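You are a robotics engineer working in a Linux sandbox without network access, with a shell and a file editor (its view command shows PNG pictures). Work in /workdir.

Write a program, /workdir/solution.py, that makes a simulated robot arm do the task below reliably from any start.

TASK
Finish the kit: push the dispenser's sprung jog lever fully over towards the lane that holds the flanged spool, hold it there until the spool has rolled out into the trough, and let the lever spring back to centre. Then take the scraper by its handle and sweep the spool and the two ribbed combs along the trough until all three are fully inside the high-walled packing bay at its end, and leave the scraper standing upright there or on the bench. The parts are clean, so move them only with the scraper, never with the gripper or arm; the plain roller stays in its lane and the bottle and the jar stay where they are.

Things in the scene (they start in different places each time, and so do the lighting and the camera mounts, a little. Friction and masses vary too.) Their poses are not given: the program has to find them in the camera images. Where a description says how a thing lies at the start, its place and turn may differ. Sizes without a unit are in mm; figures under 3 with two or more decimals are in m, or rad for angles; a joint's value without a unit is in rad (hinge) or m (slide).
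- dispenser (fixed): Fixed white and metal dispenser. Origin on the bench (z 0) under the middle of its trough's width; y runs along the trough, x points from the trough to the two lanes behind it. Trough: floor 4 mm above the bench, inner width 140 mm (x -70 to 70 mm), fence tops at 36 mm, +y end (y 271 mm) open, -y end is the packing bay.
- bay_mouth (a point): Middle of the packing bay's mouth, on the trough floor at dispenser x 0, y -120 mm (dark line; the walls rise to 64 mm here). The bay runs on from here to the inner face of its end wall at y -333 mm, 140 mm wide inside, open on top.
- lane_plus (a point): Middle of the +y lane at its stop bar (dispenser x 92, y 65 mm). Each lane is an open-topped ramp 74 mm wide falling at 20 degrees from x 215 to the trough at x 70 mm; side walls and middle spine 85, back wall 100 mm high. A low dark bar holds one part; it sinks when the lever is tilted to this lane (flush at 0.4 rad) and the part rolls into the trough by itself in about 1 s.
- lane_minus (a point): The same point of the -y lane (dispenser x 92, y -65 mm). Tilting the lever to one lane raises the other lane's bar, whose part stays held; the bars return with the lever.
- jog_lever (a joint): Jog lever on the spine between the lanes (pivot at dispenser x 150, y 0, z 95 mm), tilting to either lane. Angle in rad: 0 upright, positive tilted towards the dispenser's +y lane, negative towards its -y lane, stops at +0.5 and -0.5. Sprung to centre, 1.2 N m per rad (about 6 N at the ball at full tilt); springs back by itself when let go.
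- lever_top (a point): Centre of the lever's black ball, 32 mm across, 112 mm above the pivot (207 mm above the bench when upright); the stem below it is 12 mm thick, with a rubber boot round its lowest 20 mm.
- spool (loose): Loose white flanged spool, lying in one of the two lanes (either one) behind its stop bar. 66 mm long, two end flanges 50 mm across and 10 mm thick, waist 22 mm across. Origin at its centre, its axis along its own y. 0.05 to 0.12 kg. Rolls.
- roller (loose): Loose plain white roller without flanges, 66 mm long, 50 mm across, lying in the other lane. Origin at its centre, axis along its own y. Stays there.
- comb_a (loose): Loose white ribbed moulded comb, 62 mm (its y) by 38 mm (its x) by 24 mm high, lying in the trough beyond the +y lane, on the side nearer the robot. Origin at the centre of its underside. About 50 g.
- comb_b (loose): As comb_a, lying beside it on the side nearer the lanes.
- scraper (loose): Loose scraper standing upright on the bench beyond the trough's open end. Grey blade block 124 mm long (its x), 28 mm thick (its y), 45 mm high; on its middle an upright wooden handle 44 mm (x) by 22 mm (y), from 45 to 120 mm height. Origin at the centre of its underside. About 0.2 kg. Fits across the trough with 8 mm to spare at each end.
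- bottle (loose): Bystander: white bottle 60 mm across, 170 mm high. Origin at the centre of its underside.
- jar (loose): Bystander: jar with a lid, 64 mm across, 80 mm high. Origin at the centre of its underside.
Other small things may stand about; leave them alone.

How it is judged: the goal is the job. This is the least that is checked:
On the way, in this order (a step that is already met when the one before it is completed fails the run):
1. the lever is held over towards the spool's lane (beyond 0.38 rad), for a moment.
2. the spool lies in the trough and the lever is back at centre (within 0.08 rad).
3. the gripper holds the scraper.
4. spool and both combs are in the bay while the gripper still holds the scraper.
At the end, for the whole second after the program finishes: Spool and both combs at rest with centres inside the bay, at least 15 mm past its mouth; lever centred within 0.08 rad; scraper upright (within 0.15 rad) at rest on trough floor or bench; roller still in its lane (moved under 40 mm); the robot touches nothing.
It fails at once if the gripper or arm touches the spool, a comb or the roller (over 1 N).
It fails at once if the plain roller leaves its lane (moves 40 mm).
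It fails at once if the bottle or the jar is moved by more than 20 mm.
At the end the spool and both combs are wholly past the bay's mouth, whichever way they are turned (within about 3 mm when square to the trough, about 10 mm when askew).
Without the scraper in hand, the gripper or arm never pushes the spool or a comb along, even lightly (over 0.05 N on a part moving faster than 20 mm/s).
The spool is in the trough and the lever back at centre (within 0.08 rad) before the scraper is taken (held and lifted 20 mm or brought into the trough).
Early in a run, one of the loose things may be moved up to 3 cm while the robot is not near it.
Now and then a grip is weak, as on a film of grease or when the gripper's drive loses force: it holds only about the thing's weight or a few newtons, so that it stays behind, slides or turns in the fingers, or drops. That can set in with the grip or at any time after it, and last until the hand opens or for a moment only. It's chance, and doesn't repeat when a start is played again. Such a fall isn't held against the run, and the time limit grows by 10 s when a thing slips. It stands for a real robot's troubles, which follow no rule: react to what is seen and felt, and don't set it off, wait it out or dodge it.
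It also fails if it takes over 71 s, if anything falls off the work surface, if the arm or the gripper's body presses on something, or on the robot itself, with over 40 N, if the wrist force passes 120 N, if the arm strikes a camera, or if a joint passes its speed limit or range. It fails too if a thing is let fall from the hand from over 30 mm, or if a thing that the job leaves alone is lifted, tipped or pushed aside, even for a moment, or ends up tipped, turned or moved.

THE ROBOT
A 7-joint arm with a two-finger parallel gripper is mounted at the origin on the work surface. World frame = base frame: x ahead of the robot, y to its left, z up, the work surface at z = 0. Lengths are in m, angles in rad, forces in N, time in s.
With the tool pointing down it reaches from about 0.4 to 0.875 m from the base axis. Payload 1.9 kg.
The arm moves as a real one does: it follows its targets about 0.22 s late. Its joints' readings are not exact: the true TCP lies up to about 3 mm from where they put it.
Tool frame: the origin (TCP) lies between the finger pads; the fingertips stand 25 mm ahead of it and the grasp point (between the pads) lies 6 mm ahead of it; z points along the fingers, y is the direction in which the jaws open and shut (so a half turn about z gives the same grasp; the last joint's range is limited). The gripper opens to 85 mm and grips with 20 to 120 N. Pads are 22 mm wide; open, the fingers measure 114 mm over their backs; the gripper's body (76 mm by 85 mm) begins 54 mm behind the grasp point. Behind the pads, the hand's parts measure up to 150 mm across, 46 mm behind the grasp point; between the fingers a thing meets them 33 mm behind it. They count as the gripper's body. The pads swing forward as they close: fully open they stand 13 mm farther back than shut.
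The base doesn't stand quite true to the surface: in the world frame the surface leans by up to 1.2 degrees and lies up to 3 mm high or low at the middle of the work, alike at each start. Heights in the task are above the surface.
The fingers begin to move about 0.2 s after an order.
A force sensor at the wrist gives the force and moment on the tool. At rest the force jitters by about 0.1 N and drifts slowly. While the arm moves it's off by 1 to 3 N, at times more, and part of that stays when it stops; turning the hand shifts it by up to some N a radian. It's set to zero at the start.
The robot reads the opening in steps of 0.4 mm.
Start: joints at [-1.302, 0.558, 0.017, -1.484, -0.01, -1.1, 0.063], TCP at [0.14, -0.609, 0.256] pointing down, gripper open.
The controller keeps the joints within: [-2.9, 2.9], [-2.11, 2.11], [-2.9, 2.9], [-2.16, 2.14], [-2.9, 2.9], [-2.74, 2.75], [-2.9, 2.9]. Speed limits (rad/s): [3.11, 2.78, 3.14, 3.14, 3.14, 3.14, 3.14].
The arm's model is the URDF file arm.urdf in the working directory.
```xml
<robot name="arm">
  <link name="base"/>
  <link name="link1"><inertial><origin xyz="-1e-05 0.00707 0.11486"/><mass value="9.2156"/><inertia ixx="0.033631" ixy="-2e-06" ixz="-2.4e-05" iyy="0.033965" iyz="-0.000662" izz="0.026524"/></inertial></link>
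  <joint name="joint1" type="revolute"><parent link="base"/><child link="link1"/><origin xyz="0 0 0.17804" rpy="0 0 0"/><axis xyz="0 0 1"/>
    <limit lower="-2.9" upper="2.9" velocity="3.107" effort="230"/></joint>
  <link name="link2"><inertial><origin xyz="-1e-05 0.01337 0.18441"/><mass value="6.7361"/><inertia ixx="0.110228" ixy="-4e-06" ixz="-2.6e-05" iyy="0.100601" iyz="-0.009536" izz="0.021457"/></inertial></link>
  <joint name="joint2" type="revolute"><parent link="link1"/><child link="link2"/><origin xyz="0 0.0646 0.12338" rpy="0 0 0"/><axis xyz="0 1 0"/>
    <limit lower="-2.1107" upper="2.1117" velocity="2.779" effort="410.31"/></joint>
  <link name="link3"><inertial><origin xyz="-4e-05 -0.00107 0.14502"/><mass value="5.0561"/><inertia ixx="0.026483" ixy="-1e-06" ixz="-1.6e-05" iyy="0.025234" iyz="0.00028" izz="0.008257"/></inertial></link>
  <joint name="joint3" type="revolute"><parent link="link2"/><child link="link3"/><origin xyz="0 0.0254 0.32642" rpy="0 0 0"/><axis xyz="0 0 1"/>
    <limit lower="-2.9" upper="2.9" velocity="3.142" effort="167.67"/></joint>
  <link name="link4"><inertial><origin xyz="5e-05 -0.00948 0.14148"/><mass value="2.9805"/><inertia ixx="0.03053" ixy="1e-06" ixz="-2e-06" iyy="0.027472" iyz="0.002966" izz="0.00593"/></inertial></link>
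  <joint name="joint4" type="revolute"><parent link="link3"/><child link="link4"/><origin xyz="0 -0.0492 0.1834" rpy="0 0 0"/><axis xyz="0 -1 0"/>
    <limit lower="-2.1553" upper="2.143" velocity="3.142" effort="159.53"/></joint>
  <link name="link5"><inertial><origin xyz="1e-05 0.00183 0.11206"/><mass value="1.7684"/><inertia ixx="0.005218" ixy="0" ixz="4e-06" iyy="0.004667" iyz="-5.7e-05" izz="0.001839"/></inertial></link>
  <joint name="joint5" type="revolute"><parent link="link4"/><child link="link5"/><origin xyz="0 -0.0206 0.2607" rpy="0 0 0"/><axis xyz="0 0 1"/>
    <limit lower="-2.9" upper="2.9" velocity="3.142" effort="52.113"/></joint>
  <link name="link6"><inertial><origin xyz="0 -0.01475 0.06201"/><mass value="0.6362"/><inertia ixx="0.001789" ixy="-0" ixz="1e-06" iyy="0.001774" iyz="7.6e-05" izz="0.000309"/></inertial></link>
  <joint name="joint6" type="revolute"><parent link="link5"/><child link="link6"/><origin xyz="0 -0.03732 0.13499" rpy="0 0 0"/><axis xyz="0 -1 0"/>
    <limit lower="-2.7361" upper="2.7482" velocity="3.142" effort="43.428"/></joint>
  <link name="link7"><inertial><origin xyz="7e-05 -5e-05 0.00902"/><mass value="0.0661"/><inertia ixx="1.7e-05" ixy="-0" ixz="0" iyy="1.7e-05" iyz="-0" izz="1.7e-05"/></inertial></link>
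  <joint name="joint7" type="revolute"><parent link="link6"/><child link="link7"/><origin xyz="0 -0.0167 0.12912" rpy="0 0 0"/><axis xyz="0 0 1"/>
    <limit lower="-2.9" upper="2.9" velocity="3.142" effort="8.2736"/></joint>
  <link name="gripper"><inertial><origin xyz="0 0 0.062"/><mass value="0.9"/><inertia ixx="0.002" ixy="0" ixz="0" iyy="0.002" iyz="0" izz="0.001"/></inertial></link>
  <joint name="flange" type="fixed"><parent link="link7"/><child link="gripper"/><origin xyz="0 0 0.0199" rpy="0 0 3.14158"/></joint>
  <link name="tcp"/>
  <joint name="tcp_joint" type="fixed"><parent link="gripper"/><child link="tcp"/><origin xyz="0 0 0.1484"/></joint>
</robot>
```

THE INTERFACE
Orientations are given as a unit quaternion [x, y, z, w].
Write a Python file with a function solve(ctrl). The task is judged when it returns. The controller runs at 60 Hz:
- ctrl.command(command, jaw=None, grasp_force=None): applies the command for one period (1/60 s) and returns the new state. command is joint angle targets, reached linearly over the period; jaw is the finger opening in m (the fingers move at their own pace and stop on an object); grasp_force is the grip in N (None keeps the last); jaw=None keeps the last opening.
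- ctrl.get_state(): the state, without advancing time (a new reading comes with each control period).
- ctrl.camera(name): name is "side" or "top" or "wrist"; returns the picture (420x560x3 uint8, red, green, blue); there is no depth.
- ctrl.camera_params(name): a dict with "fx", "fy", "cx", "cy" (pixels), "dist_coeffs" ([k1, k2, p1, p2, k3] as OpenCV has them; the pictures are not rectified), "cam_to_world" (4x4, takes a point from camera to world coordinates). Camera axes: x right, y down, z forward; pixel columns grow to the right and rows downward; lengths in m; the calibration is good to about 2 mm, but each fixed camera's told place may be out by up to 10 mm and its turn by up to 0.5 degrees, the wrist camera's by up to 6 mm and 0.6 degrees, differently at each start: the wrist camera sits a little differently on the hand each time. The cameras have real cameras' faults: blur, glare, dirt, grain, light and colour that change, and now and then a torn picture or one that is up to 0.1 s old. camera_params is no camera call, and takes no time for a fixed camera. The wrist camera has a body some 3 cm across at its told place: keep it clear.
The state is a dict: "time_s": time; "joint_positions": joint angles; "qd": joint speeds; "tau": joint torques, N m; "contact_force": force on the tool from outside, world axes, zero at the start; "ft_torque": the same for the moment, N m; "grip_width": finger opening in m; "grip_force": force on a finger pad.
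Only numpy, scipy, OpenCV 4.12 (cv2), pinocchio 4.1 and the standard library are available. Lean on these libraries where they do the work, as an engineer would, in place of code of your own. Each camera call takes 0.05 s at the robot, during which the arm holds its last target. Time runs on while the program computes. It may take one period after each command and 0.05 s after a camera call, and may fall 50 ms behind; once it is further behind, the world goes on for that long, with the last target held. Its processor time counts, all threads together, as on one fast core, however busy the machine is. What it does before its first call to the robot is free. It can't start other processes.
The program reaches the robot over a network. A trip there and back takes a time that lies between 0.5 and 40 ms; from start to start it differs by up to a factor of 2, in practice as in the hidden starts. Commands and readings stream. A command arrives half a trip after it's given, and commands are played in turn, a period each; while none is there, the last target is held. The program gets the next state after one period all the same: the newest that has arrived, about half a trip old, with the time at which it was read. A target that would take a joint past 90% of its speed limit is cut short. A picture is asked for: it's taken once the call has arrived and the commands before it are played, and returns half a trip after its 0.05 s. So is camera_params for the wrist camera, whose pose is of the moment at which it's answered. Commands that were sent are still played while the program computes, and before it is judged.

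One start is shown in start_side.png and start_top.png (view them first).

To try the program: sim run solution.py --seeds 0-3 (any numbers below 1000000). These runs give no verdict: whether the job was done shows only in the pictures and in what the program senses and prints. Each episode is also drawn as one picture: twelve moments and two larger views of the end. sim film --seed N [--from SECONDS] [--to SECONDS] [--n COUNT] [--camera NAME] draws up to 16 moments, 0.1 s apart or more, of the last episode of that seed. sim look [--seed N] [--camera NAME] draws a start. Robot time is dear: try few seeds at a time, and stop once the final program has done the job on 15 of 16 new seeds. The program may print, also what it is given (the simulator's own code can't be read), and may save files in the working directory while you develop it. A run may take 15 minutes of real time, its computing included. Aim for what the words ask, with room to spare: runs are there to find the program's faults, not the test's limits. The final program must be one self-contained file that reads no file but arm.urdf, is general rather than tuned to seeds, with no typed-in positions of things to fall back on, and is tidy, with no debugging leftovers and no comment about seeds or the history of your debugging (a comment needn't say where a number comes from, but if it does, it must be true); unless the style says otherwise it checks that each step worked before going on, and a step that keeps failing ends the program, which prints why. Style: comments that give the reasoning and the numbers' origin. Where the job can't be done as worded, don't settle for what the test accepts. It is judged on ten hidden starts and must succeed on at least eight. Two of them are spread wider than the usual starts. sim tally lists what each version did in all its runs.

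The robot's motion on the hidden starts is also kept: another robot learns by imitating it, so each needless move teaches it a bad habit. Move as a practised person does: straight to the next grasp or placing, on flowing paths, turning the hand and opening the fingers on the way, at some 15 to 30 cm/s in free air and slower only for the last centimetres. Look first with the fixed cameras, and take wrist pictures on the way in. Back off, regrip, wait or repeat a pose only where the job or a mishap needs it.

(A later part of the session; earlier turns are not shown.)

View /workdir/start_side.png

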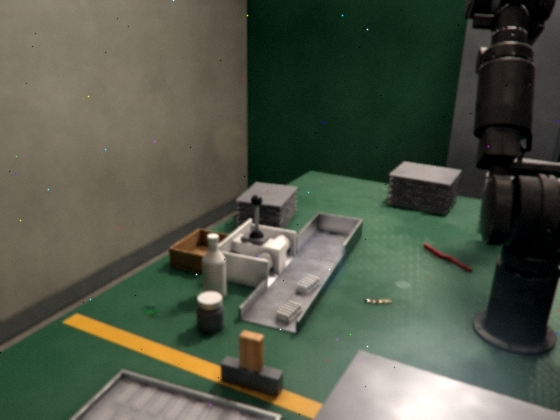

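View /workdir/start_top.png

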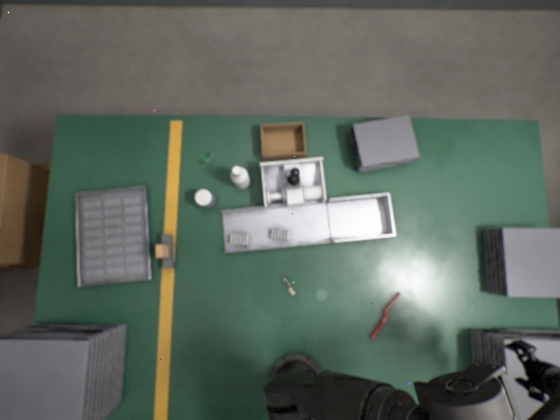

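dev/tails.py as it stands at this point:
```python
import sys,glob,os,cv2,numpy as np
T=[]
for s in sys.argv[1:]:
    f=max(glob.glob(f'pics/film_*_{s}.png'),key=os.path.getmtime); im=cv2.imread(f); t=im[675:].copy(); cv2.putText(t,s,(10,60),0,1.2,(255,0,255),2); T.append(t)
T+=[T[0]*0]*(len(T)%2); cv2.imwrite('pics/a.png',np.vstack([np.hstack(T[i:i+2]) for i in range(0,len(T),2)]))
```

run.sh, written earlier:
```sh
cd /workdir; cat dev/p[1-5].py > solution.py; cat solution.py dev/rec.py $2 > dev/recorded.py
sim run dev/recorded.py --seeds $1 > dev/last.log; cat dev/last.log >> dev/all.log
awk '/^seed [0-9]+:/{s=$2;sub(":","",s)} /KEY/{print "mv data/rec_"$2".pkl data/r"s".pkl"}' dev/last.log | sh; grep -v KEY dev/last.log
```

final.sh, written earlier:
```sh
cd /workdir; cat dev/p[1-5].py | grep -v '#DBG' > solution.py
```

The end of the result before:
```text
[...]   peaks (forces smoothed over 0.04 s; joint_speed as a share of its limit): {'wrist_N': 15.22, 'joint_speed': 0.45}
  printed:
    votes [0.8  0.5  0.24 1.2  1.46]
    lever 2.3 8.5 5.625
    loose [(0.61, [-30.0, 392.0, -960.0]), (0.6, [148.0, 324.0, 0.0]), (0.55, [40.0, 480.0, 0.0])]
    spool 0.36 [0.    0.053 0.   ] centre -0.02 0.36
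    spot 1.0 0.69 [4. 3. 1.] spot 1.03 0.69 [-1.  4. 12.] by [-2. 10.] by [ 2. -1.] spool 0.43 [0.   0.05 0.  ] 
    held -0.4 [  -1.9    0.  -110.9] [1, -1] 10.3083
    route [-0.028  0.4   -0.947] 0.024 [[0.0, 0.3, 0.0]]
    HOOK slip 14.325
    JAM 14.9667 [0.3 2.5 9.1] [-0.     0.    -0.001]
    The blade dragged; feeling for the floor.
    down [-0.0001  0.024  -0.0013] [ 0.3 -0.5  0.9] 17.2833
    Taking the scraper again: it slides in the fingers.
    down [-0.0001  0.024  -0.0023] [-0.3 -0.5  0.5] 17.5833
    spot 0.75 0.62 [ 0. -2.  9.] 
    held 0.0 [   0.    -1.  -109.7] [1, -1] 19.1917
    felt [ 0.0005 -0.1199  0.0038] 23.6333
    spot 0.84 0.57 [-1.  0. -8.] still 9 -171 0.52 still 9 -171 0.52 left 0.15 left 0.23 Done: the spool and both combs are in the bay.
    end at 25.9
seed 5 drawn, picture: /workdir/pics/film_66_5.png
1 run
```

```bash
cd /workdir; sed -i 's/0.002/0.004/' dev/hook_high.py; sh dev/run.sh 100 dev/hook_high.py | tail -12; sh dev/final.sh; sed -n '/def blade_place/,$p' solution.py
```

```text
    JAM 16.0417 [ 0.8  3.9 10.2] [ 0.001 -0.072  0.001]
    The blade dragged; feeling for the floor.
    down [ 0.0016 -0.0466  0.0014] [ 0.4  0.2 -2.1] 18.3583
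    Taking the scraper again: it slides in the fingers.
    down [ 0.0002 -0.0468 -0.0001] [-0.2  0.4 -2. ] 18.6583
    spot 0.82 0.49 [  0.   2. -31.] 
    held -0.2 [  -0.2    1.  -110. ] [-1] 20.2833
    down [ 0.0022 -0.1194  0.0017] [-0.1  0.5 -2.5] 23.9083
    spot 0.79 0.68 [-2. -1. 16.] still 3 -235 0.46 still 3 -235 0.48 left 0.19 left 0.21 Done: the spool and both combs are in the bay.
    end at 26.2
seed 100 drawn, picture: /workdir/pics/film_67_100.png
1 run
    def blade_place(self):
        pose = frame(*self.robot.measured) @ DOWN @ self.held
        return np.array([*pose[:2, 3], yaw_of(pose)])

    def blade_height(self):
        return self.robot.pose[2] - self.held[2, 3]

    def holding_at(self, place, height):
        """The hand pose that puts the blade at (x, y, yaw) and a height over the bench."""
        x, y, yaw = place
        return np.array([*apply(frame(x, y, height, yaw), -(DOWN @ self.held)[:3, 3]), yaw])

    def carry(self, steps, over_parts=False):
        """Take the blade through (place, height, speed) steps, minding the force and the grip.

        Returns False if it stopped against something. Over the parts there is nowhere to stand
        the scraper, so there a slip is left to be found once the blade is behind them again.
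        """
        robot = self.robot
        plan = [self.holding_at(place, height) for place, height, _ in steps]
        # The first picture comes as soon as the lagging arm has lifted far enough to show a slip.
        started = robot.time
        picture_due, weak_periods = started + 0.4, 0
        for _ in robot.follow(plan, [speed for *_, speed in steps]):
            # Closing fingers press the scraper down; that force goes with the lift.
            load = (robot.force - self.unloaded) * [1, 1, robot.time > started + 0.6]
            if np.linalg.norm(load) > JAM_FORCE:
                robot.halt()
                return False
            if over_parts:
                continue
            weak_periods = 0 if self.grip_is_firm() else weak_periods + 1
            if weak_periods > 3:  # A knock may unload a pad for an instant.
                robot.halt()
                raise Slip("the grip has given way")
            if robot.time > picture_due:
                self.check_hold()
                picture_due = robot.time + 0.5
        return True

    def steps_to_trough(self):
        start = self.blade_place()
        entry = entry_place(self.bystanders)
        if abs(start[0]) < 0.015 and start[1] < entry[1] + 0.005:  # Gripped again on the way.
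            return [(start, sweep_height(start[1]), NEAR)]
        height, places = carry_route(start, entry, self.bystanders)
        return [(start, height, NEAR), *((place, height, 0.2) for place in places),
                (entry, sweep_height(entry[1]), 0.06)]

    def stroke(self, y, end):
        """The steps of a push along the trough from y to end.

        It is slow in between the fences, slow where the parts in a row could press a catching
        spool on a lane's wall, and slow at the end, so that the spool is not sent rolling.
        """
        wary = self.spool_may_catch or self.stops
        row = lane_pose(self.side)[1, 3] + 0.18 if wary else end
        steps = []
        for to, speed in ((OPEN_END, 0.06), (OPEN_END - 0.02, 0.1), (row, 0.11), (end, 0.06)):
            to = max(to, end + 0.025)
            if to < y - 0.01:
                y = to
                steps.append(((0, y, 0), sweep_height(y), speed))
        return steps + [((0, min(y, end), 0), SKIM, 0.035)]

    def sweep(self):
        """Bring the blade in behind the combs and push everything into the bay."""
        steps = self.steps_to_trough()
        while True:
            # Combs that come alongside a spool caught in the -y lane's mouth wedge it fast, so it
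            # is freed first, while even two combs in a row (124 mm) are still short of it.
            free_first = self.spool_may_catch and self.side < 0
            end = 0.115 if free_first else SWEEP_END
            (_, y, _), *_ = steps[-1]
            if self.carry(steps + self.stroke(y, end)):
                if not free_first:
                    return
                print("The spool has stopped in its lane's mouth; drawing it out.")
                steps = self.draw_from_lane((0, end + BACK_OFF, 0), self.side, backwards=0)
                self.spool_may_catch = False
            elif self.blade_place()[1] - BLADE[1] < MOUTH - 0.010:
                return  # Stopped with the blade's face, and so the parts, already well inside.
            else:
                steps = self.get_past_stop()

    def get_past_stop(self):
        """Deal with whatever stopped the blade; returns the steps to where the push resumes."""
        robot = self.robot
        place, height = self.blade_place(), self.blade_height()
        if not in_trough(place - [0, 0.05, 0]):
            raise Slip("it was held back on the way to the trough")
        robot.wait(0.05)
        load = robot.force - self.unloaded
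        landed = height > COMB_TOP - 0.007
        if np.linalg.norm(load) < JAM_FORCE / 2 and not landed:  # A part knocked and came free.
            return [((0, place[1] - 0.005, 0), sweep_height(place[1]), NEAR)]
        farthest = entry_place(self.bystanders, outside=0.04, gap=0.003)[1]
        back = np.array([0, min(place[1] + BACK_OFF, farthest), 0])
        robot.move([self.holding_at(place, height + 0.008) if landed
                    else self.holding_at(back, height)], [NEAR])
        self.stops += 1
        if self.stops > 5:
            raise Failure("the sweep keeps jamming")
        if landed:
            print("The blade came down on something; lowering it farther back.")
            robot.wait(SETTLE)  # Moving before it has lifted off would drag that thing along.
            return [(back, height + 0.008, 0.06), (back, sweep_height(back[1]), 0.03)]
        if place[1] > 0.22:  # No row of parts reaches from here to a lane's wall.
            raise Slip("the blade caught at the trough's end")
        self.check_hold()
        # A jam pushes back rather than up.
        return self.correct_height(back) if load[2] > 1.5 * load[1] else self.clear_jam(back)

    def correct_height(self, back):
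        """The blade ran on the floor or on a comb's lip; feeling for the floor cures both."""
        print("The blade dragged; feeling for the floor.")
        if not self.feel_down(0.011, 0.007, ease=MM):  # A loose handle slides up without a force.
            raise Slip("it slides in the fingers")
        self.held[2, 3] = self.robot.measured[2] - FLOOR
        self.robot.move([self.holding_at(back, SKIM)], [NEAR])
        return [(back, SKIM, NEAR)]

    def clear_jam(self, back):
        """Loosen jammed parts; returns the steps that bring the blade back behind them."""
        print("The sweep has jammed.")
        if self.stops == 3:
            return self.push_spool_ahead(back)
        # A part caught on the spine (y = 28 mm) stops the blade beyond y = 80 mm, and three parts
        # in a row caught on the -y lane's outer wall stop it by y = 102 mm.
        side = 1 if back[1] - BACK_OFF > (0.076 if self.side > 0 else 0.102) else -1
        return self.draw_from_lane(back, side, backwards=0.018)

    def draw_from_lane(self, back, side, backwards):
        """Free a part that is hooked in a lane's mouth: rest the blade on it and draw it out.

        The spool rolls under the blade, which fits between its flanges, and a comb is dragged.
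        Drawing it backwards as well takes it off the part that had pressed it into the lane.
        """
        robot = self.robot
        y = lane_pose(side)[1, 3] - 0.004  # The middle of a spool that lies against that wall.
        inside, outside = (0.045, y, 0), (0, y, 0)
        robot.grasp_force = FIRM_GRIP  # Pressing off centre would turn the handle between the pads.
        # The lanes' walls are too high to pass over, so the blade goes in lengthwise.
        way_in = [(back, OVER_PARTS, 0.15), (outside, OVER_PARTS, 0.15),
                  (inside, OVER_PARTS, NEAR), (inside, OVER_PARTS - 0.009, NEAR)]
        if self.carry(way_in, over_parts=True):
            hanging = robot.force[2]
            self.feel_down(self.blade_height() - (COMB_TOP - 0.004), 0.011)
            height, lift = self.blade_height(), 0.0
            places = (0.003, y, 0), (-0.004, y + backwards, 0)
            for _ in robot.follow(lambda: [self.holding_at(p, height + lift) for p in places],
                                  [0.04, 0.04]):
                # Aim at 8 N, through a filter slow enough for the stiff and lagging arm.
                lift += ((robot.force[2] - hanging - 8) * 0.1 * MM - lift) * DT / 0.7
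            robot.wait(SETTLE / 2)  # Stop the spool before letting it go.
            outside = places[1]
        robot.move([self.holding_at(outside, OVER_PARTS)], [NEAR])
        return self.steps_back(back, OVER_PARTS)

    def push_spool_ahead(self, back):
        """Break up three parts abreast: with the blade above the combs, push the spool on alone."""
        height = COMB_TOP + 0.008
        ahead = (0, max(back[1] - 0.15, SWEEP_END), 0)
        self.carry([(back, height, NEAR), (ahead, height, 0.06)], over_parts=True)
        return self.steps_back(back, height)

    def steps_back(self, back, height):
        self.robot.move([self.holding_at(back, height)], [0.15])
        self.robot.grasp_force = GRIP_FORCE
        # Slowly from just over a comb's top, in case one has been dragged this far back.
        return [(back, COMB_TOP + 0.012, NEAR), (back, SKIM, 0.04)]

    def feel_down(self, depth, speed, ease=0.0):
        """Creep down until the blade meets something; says whether it did."""
        robot = self.robot
        hanging = min(robot.force[2], self.unloaded[2] + 3)  # It may be pressing already.
        for _ in robot.follow([robot.pose - [0, 0, depth, 0]], [speed]):
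            if robot.force[2] > hanging + 3.5:  # N; more than the sensor is off by in motion.
                robot.halt(ease=(0, 0, ease))
                return True
        return False

    def touch_down(self, place):
        """Lower the scraper until it stands. The arm is stiff and lags, so it touches slowly."""
        drop = self.blade_height() - FLOOR * in_trough(place)
        if drop > 0.04:  # It cannot have slid more than the 33 mm that the pads cover.
            self.robot.move([self.robot.pose - [0, 0, drop - 0.033, 0]], [NEAR])
            drop = 0.033
        self.feel_down(max(drop + 0.004, 0), 0.015 if drop > 0.006 else 0.007, ease=1.5 * MM)

    def let_go(self):
        robot = self.robot
        robot.jaw, deadline = AJAR, robot.time + 1.5
        while robot.state["grip_width"] < HANDLE + 0.008:
            if robot.time > deadline:
                raise Failure("the fingers do not open")
            robot.wait(DT)

    def leave_scraper(self):
        """Leave it standing in the bay's mouth, where it also keeps the spool from rolling out."""
        # Drawn back a little, it cannot come to stand on the 2 mm lip of a comb.
        self.robot.move([self.robot.pose + [0, 0.006, -MM, 0]], [0.02])
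        self.touch_down(self.blade_place())
        self.scraper = self.blade_place()
        self.let_go()
        self.robot.move([self.robot.pose + [0, 0, 0.07, 0]], [0.18])
        self.robot.wait(SETTLE)

    def check_kit(self):
        """The scraper stands in the mouth, nothing is left behind it, and the spool lies still."""
        for _ in range(3):
            view = self.look_wrist()
            if self.spot_scraper(view, 0.009, 0.1):
                break
        else:
            raise Failure("the scraper is not seen standing in the bay's mouth")
        xs = around(0, 0.048, 0.004)
        x, y, yaw = best_places([view], SPOOL, xs, np.arange(BAY_END + 0.024, MOUTH - 0.03, 0.004),
                                half_turn(12), SPOOL_HEIGHT, count=2)[0][1]
        before = None
        for _ in range(20):
            places, scores = search([view], SPOOL, around(x, 0.02, MM), around(y, 0.02, MM), [yaw],
                                    SPOOL_HEIGHT)
            x, y, _ = places[scores.argmax()]
            if before and np.hypot(x - before[0], y - before[1]) < 1.5 * MM:
                break
            before = x, y
            self.robot.wait(0.25)
            view = self.look_wrist()
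        else:
            raise Failure("the spool does not come to rest")
        # Bunched parts are hard to count in the bay, but a lone one in the trough stands out.
        views, ys = [view, self.look_fixed("side")], np.arange(MOUTH + 0.03, OPEN_END, 0.004)
        for shape, z, most in ((SPOOL, SPOOL_HEIGHT, 0.36), (COMB, FLOOR, 0.32)):
            if best_places(views, shape, xs, ys, half_turn(8), z, count=1)[0][0] > most:
                raise Failure("a part seems to be left in the trough")


def solve(ctrl):
    try:
        Job(ctrl).run()
    except Failure as failure:
        print(f"Stopped: {failure}.")
    else:
        print("Done: the spool and both combs are in the bay.")
```

```bash
cd /workdir; sed -i 's/feel_down(0.011, 0.007, ease=MM)/feel_down(0.015, 0.008, ease=MM)/' dev/p5.py; sh dev/run.sh 100 dev/hook_high.py | grep -v 'votes\|loose\|spool 0'; sh dev/final.sh; md5sum solution.py
```

```text
seed 100: ran (25.55 s, 1.23 s of it while the program computed)
  peaks (forces smoothed over 0.04 s; joint_speed as a share of its limit): {'wrist_N': 31.62, 'joint_speed': 0.4}
  printed:
    lever -2.0 12.3 6.225
    held 0.7 [  -0.3    0.  -110.7] [-1] 10.925
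    route [ 0.     0.378 -0.716] 0.024 [[0.0, 0.3, 0.0]]
    JAM 16.2583 [ 0.   3.7 10.3] [ 0.001 -0.089 -0.   ]
    The blade dragged; feeling for the floor.
    felt [ 0.0006 -0.0633 -0.002 ] 18.7417
    felt [-0.0003 -0.1203  0.0045] 21.9583
    spot 0.72 0.6 [  1.   1. -27.] still -2 -233 0.39 still -2 -233 0.4 left 0.18 left 0.2 Done: the spool and both combs are in the bay.
    end at 24.2
seed 100 drawn, picture: /workdir/pics/film_68_100.png
1 run
fdc014a50ba79a5b20f8e9c59f8aad6f  solution.py
```

```bash
cd /workdir; sim run solution.py --seeds 200-203 | tee dev/final2.log | grep -v drawn; python dev/tails.py 200 201 202 203
```

View /workdir/pics/a.png

```text
seed 200: ran (22.04 s, 1.1 s of it while the program computed)
  peaks (forces smoothed over 0.04 s; joint_speed as a share of its limit): {'wrist_N': 16.99, 'joint_speed': 0.17}
  printed:
    Done: the spool and both combs are in the bay.
seed 201: ran (24.39 s, 1.03 s of it while the program computed)
  peaks (forces smoothed over 0.04 s; joint_speed as a share of its limit): {'wrist_N': 12.61, 'joint_speed': 0.23}
  printed:
    Done: the spool and both combs are in the bay.
seed 202: ran (22.19 s, 1.2 s of it while the program computed)
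  peaks (forces smoothed over 0.04 s; joint_speed as a share of its limit): {'wrist_N': 15.04, 'joint_speed': 0.22}
  printed:
    Done: the spool and both combs are in the bay.
seed 203: ran (22.68 s, 0.97 s of it while the program computed)
  peaks (forces smoothed over 0.04 s; joint_speed as a share of its limit): {'wrist_N': 15.78, 'joint_speed': 0.18}
  printed:
    Done: the spool and both combs are in the bay.
4 run
```

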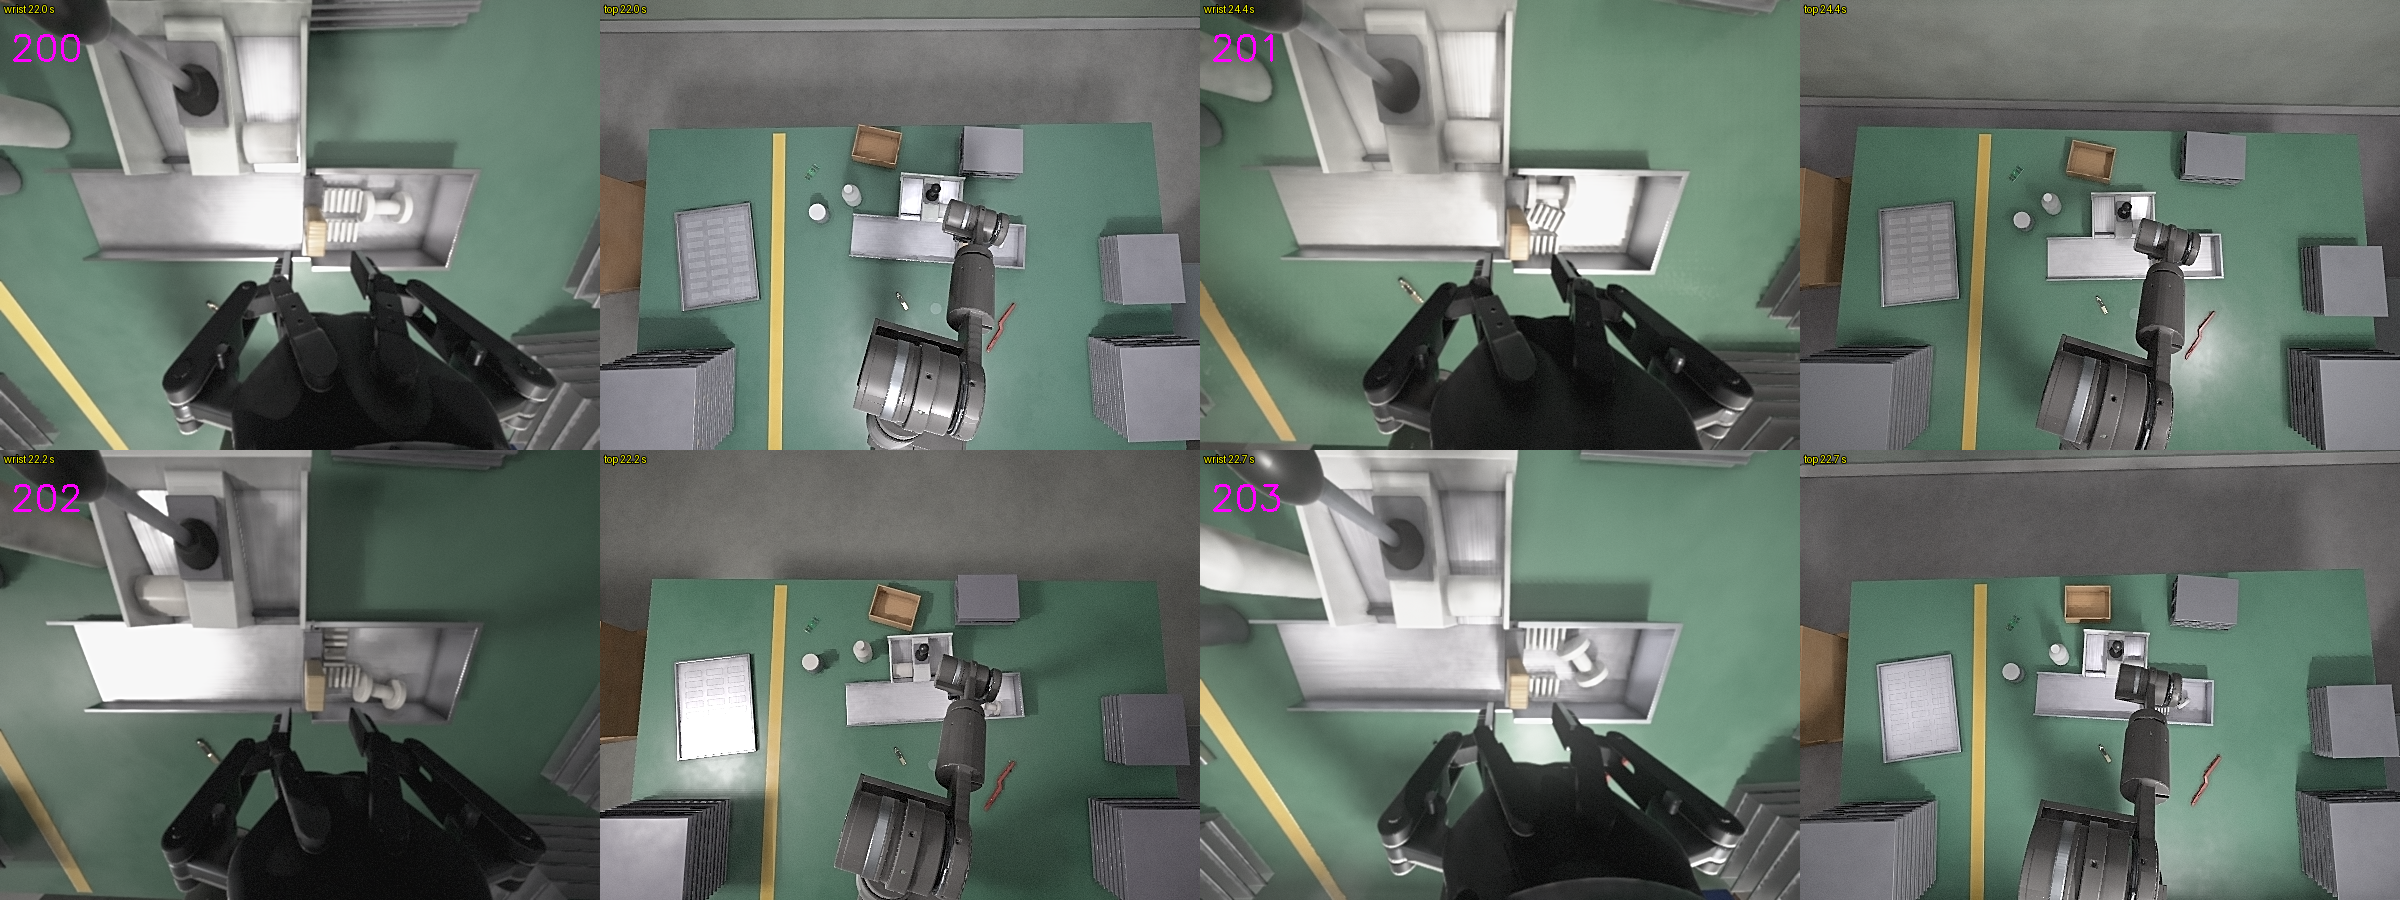

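```bash
cd /workdir; sim run solution.py --seeds 204-207 | tee -a dev/final2.log | grep -v drawn; python dev/tails.py 204 205 206 207
```

View /workdir/pics/a.png

```text
seed 204: ran (34.15 s, 1.82 s of it while the program computed)
  peaks (forces smoothed over 0.04 s; joint_speed as a share of its limit): {'wrist_N': 36.11, 'joint_speed': 0.46}
  printed:
    The sweep has jammed.
    Done: the spool and both combs are in the bay.
seed 205: ran (24.04 s, 1.27 s of it while the program computed)
  peaks (forces smoothed over 0.04 s; joint_speed as a share of its limit): {'wrist_N': 19.07, 'joint_speed': 0.2}
  printed:
    Done: the spool and both combs are in the bay.
seed 206: ran (26.04 s, 1.47 s of it while the program computed)
  peaks (forces smoothed over 0.04 s; joint_speed as a share of its limit): {'wrist_N': 27.91, 'joint_speed': 0.23}
  printed:
    Taking the scraper again: the grip has given way.
    Done: the spool and both combs are in the bay.
seed 207: ran (29.77 s, 1.2 s of it while the program computed)
  peaks (forces smoothed over 0.04 s; joint_speed as a share of its limit): {'wrist_N': 15.16, 'joint_speed': 0.48}
  printed:
    Taking the scraper again: the blade caught at the trough's end.
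    Done: the spool and both combs are in the bay.
4 run
```

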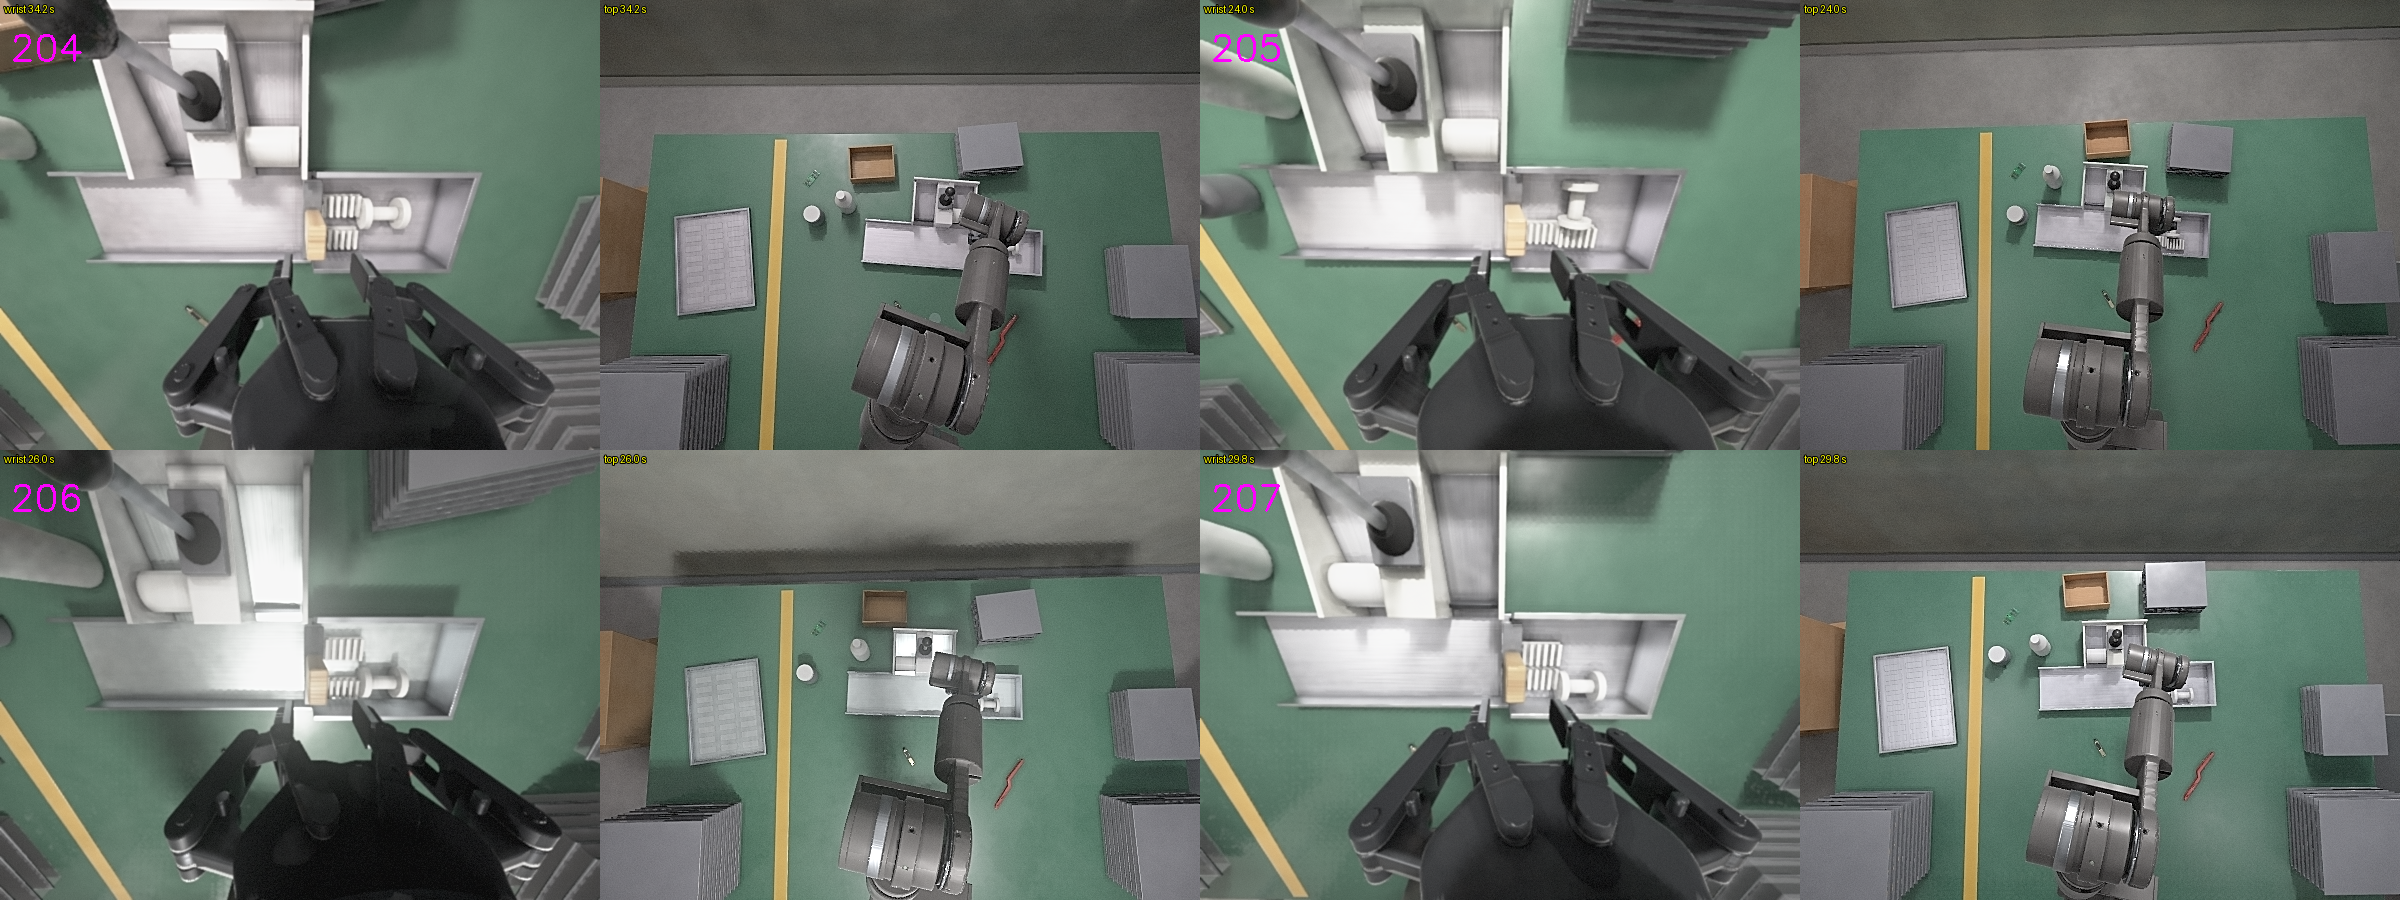

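```bash
cd /workdir; sim film --seed 207 --from 11 --to 17 --n 16 --camera wrist >/tmp/f; cp $(awk '{print $2}' /tmp/f) pics/b.png; sim run solution.py --seeds 208-211 | tee -a dev/final2.log | grep -v drawn; python dev/tails.py 208 209 210 211
```

View /workdir/pics/a.png

View /workdir/pics/b.png

```text
seed 208: ran (33.9 s, 1.05 s of it while the program computed)
  peaks (forces smoothed over 0.04 s; joint_speed as a share of its limit): {'wrist_N': 35.27, 'joint_speed': 0.47}
  printed:
    The spool has stopped in its lane's mouth; drawing it out.
    Done: the spool and both combs are in the bay.
seed 209: ran (26.75 s, 0.9 s of it while the program computed)
  peaks (forces smoothed over 0.04 s; joint_speed as a share of its limit): {'wrist_N': 14.84, 'joint_speed': 0.17}
  printed:
    Taking the scraper again: the grip has given way.
    Done: the spool and both combs are in the bay.
seed 210: ran (23.69 s, 0.97 s of it while the program computed)
  peaks (forces smoothed over 0.04 s; joint_speed as a share of its limit): {'wrist_N': 15.49, 'joint_speed': 0.19}
  printed:
    Done: the spool and both combs are in the bay.
seed 211: ran (25.28 s, 0.93 s of it while the program computed)
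  peaks (forces smoothed over 0.04 s; joint_speed as a share of its limit): {'wrist_N': 41.52, 'joint_speed': 0.29}
  printed:
    Taking the scraper again: the grip has given way.
    Done: the spool and both combs are in the bay.
4 run
```

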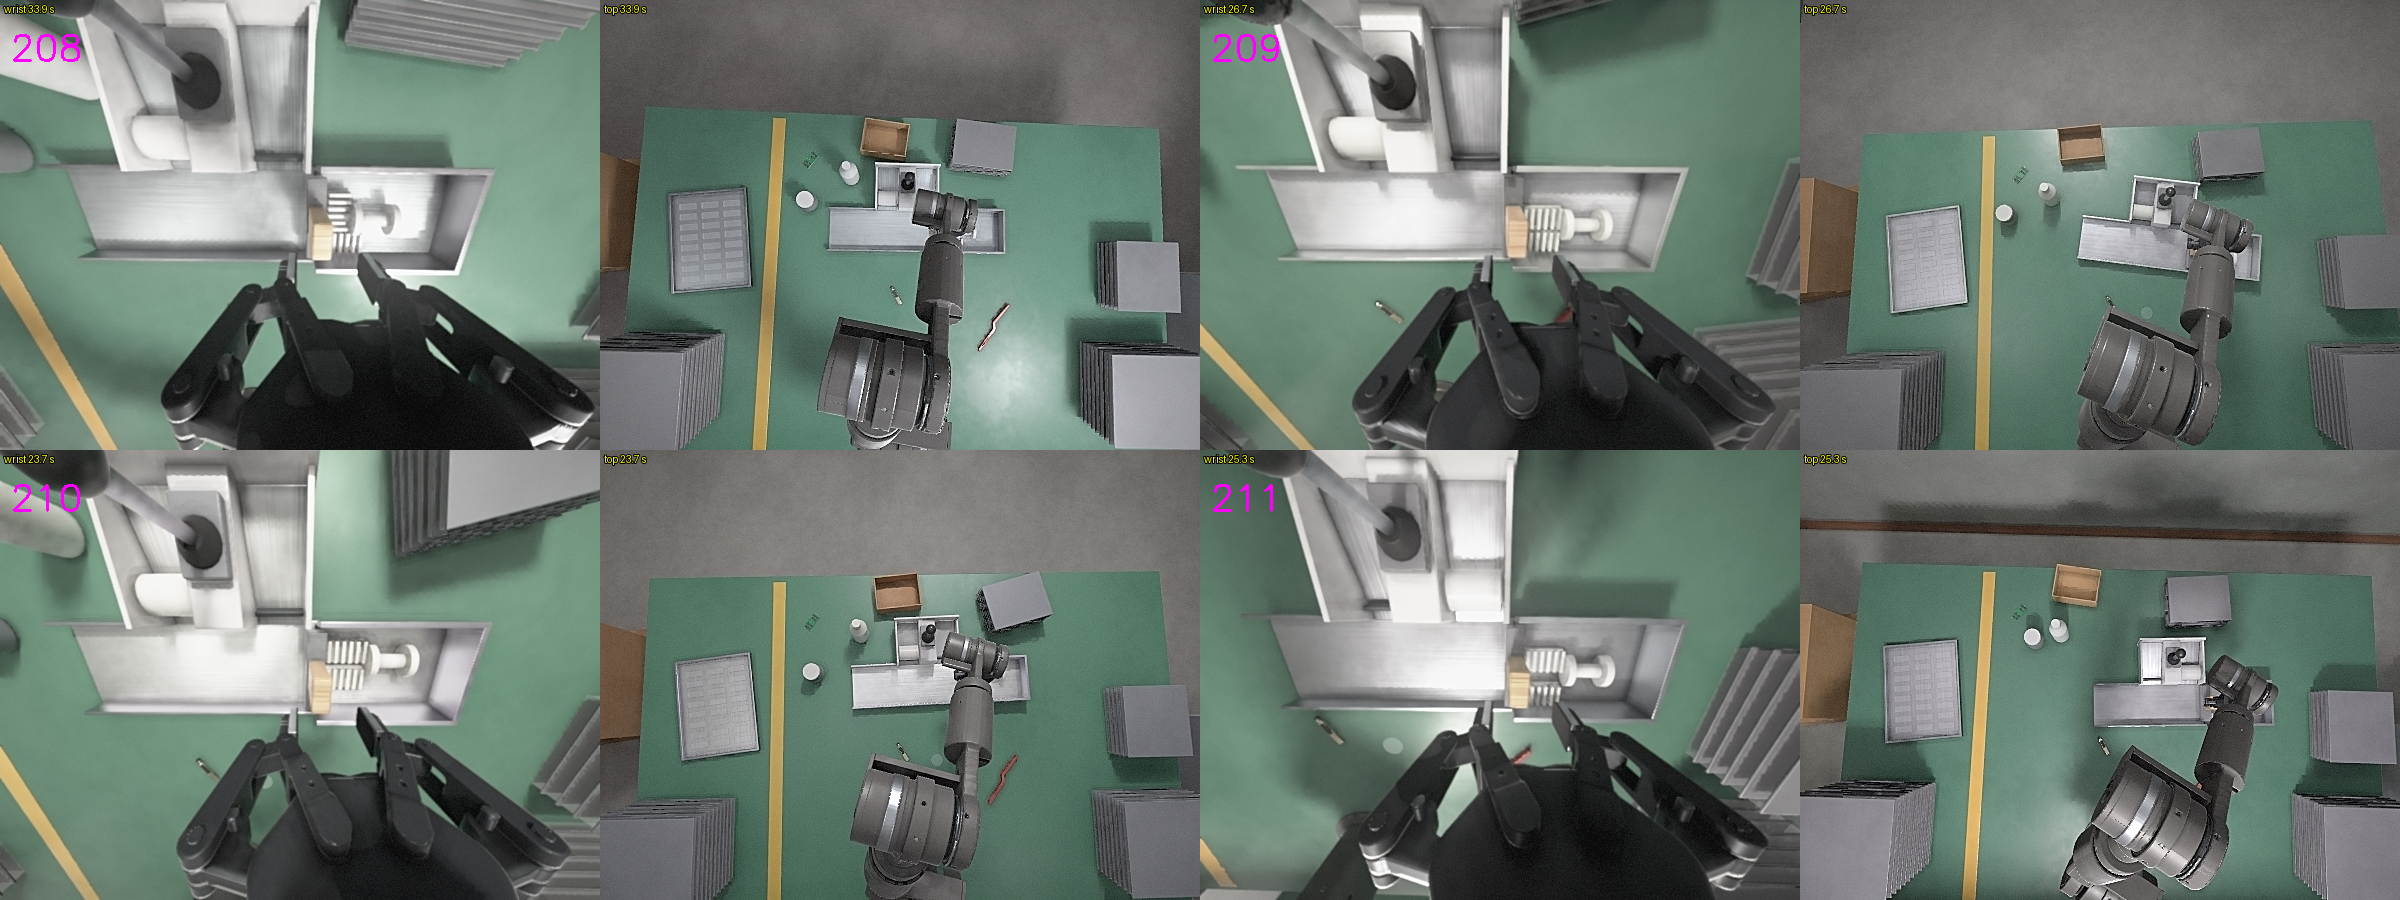

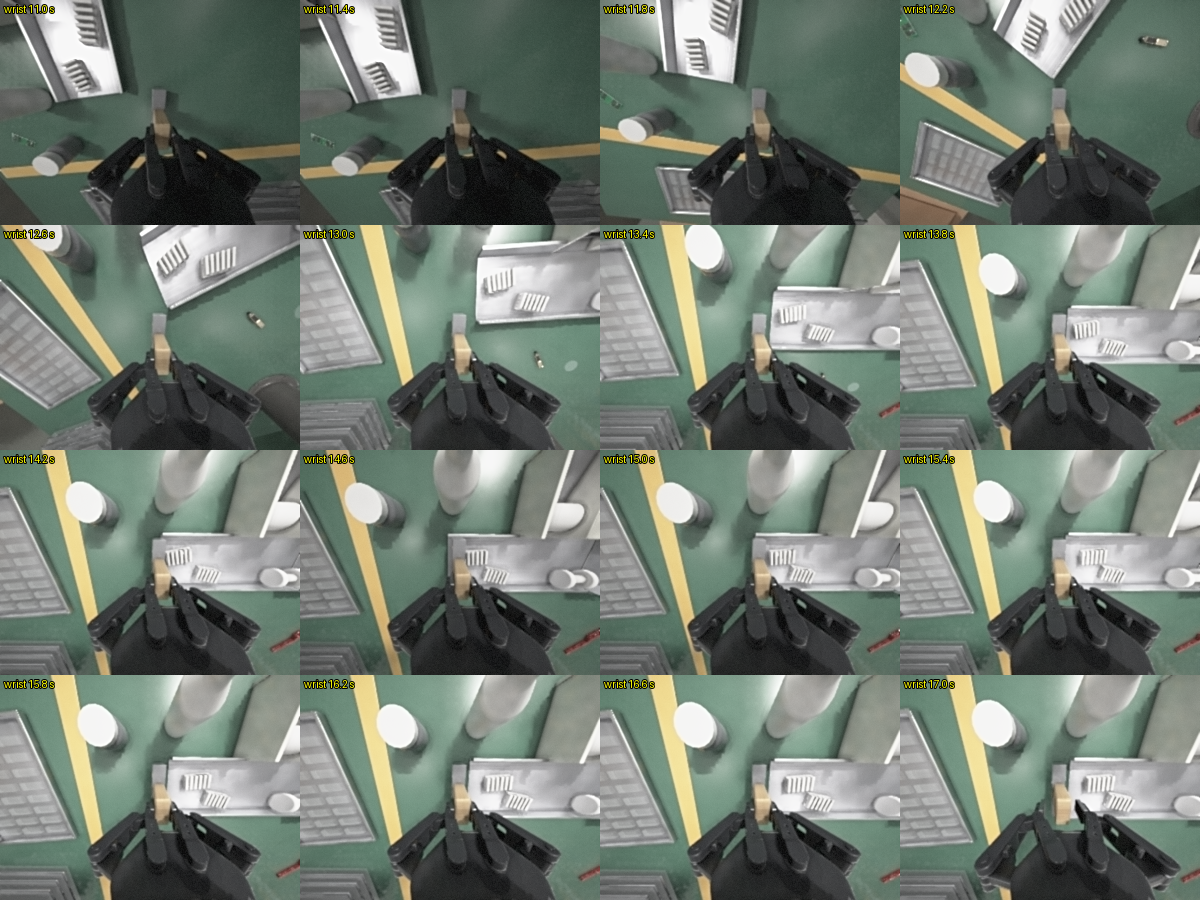

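```bash
cd /workdir; sim run solution.py --seeds 212-215 | tee -a dev/final2.log | grep -v drawn; python dev/tails.py 212 213 214 215; md5sum solution.py; grep -n -i 'dbg\|seed\|open(\|pickle' solution.py; sim tally | tail -14; sim tally | grep -o '[0-9]* runs' | awk '{s+=$1}END{print s}'
```

View /workdir/pics/a.png

```text
seed 212: ran (21.82 s, 1.02 s of it while the program computed)
  peaks (forces smoothed over 0.04 s; joint_speed as a share of its limit): {'wrist_N': 17.84, 'joint_speed': 0.38}
  printed:
    Done: the spool and both combs are in the bay.
seed 213: ran (22.56 s, 1.29 s of it while the program computed)
  peaks (forces smoothed over 0.04 s; joint_speed as a share of its limit): {'wrist_N': 12.76, 'joint_speed': 0.18}
  printed:
    Done: the spool and both combs are in the bay.
seed 214: ran (22.83 s, 1.27 s of it while the program computed)
  peaks (forces smoothed over 0.04 s; joint_speed as a share of its limit): {'wrist_N': 14.36, 'joint_speed': 0.2}
  printed:
    Done: the spool and both combs are in the bay.
seed 215: ran (21.87 s, 1.11 s of it while the program computed)
  peaks (forces smoothed over 0.04 s; joint_speed as a share of its limit): {'wrist_N': 16.41, 'joint_speed': 0.47}
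  printed:
    Done: the spool and both combs are in the bay.
4 run
fdc014a50ba79a5b20f8e9c59f8aad6f  solution.py
versions 1-12: 40 runs
version 13, dev/recorded.py: 2 runs, on seeds 12-13; peak wrist force 25 N, highest fall 15 mm, largest shift of a thing to be left alone 0 mm
version 14, dev/recorded.py: 2 runs, on seeds 7,14; peak wrist force 38 N, highest fall 8 mm, largest shift of a thing to be left alone 0 mm
version 15, solution.py: 4 runs, on seeds 100-103; peak wrist force 42 N, highest fall 1 mm, largest shift of a thing to be left alone 0 mm
version 16, dev/recorded.py: 1 runs, on seeds 100; peak wrist force 31 N, highest fall 1 mm, largest shift of a thing to be left alone 0 mm
version 17, dev/recorded.py: 1 runs, on seeds 100; peak wrist force 30 N, highest fall 1 mm, largest shift of a thing to be left alone 0 mm
version 18, solution.py: 12 runs, on seeds 104-115; peak wrist force 79 N, highest fall 4 mm, largest shift of a thing to be left alone 0 mm
version 19, dev/recorded.py: 2 runs, on seeds 109,115; peak wrist force 48 N, highest fall 1 mm, largest shift of a thing to be left alone 0 mm
version 20, dev/recorded.py: 1 runs, on seeds 109; peak wrist force 25 N, highest fall 1 mm, largest shift of a thing to be left alone 0 mm
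version 21, dev/recorded.py: 1 runs, on seeds 5; peak wrist force 15 N, highest fall 1 mm, largest shift of a thing to be left alone 0 mm
version 22, dev/recorded.py: 1 runs, on seeds 100; peak wrist force 16 N, highest fall 1 mm, largest shift of a thing to be left alone 0 mm
version 23, dev/recorded.py: 1 runs, on seeds 100; peak wrist force 32 N, highest fall 1 mm, largest shift of a thing to be left alone 0 mm
version 24, solution.py as it stands: 16 runs, on seeds 200-215; peak wrist force 42 N, highest fall 1 mm, largest shift of a thing to be left alone 0 mm
84
```

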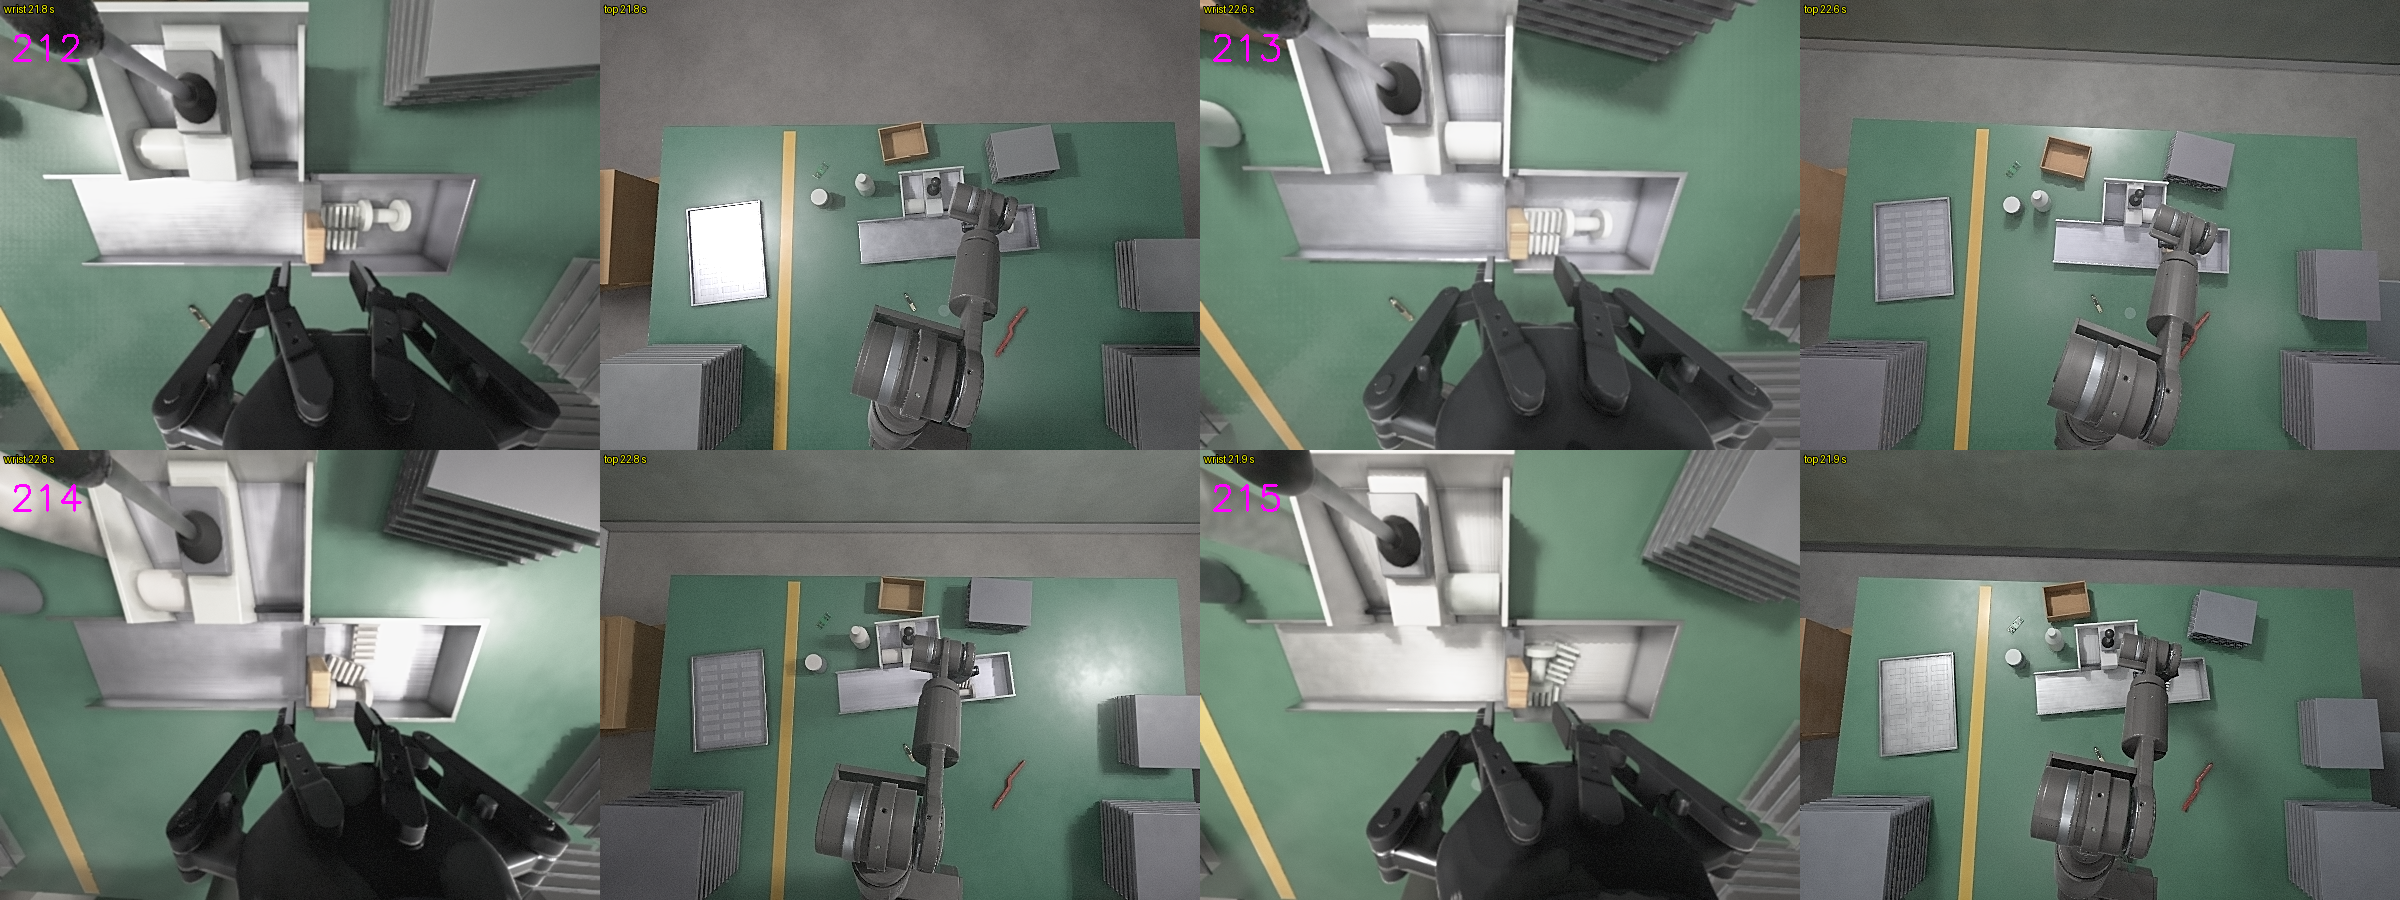

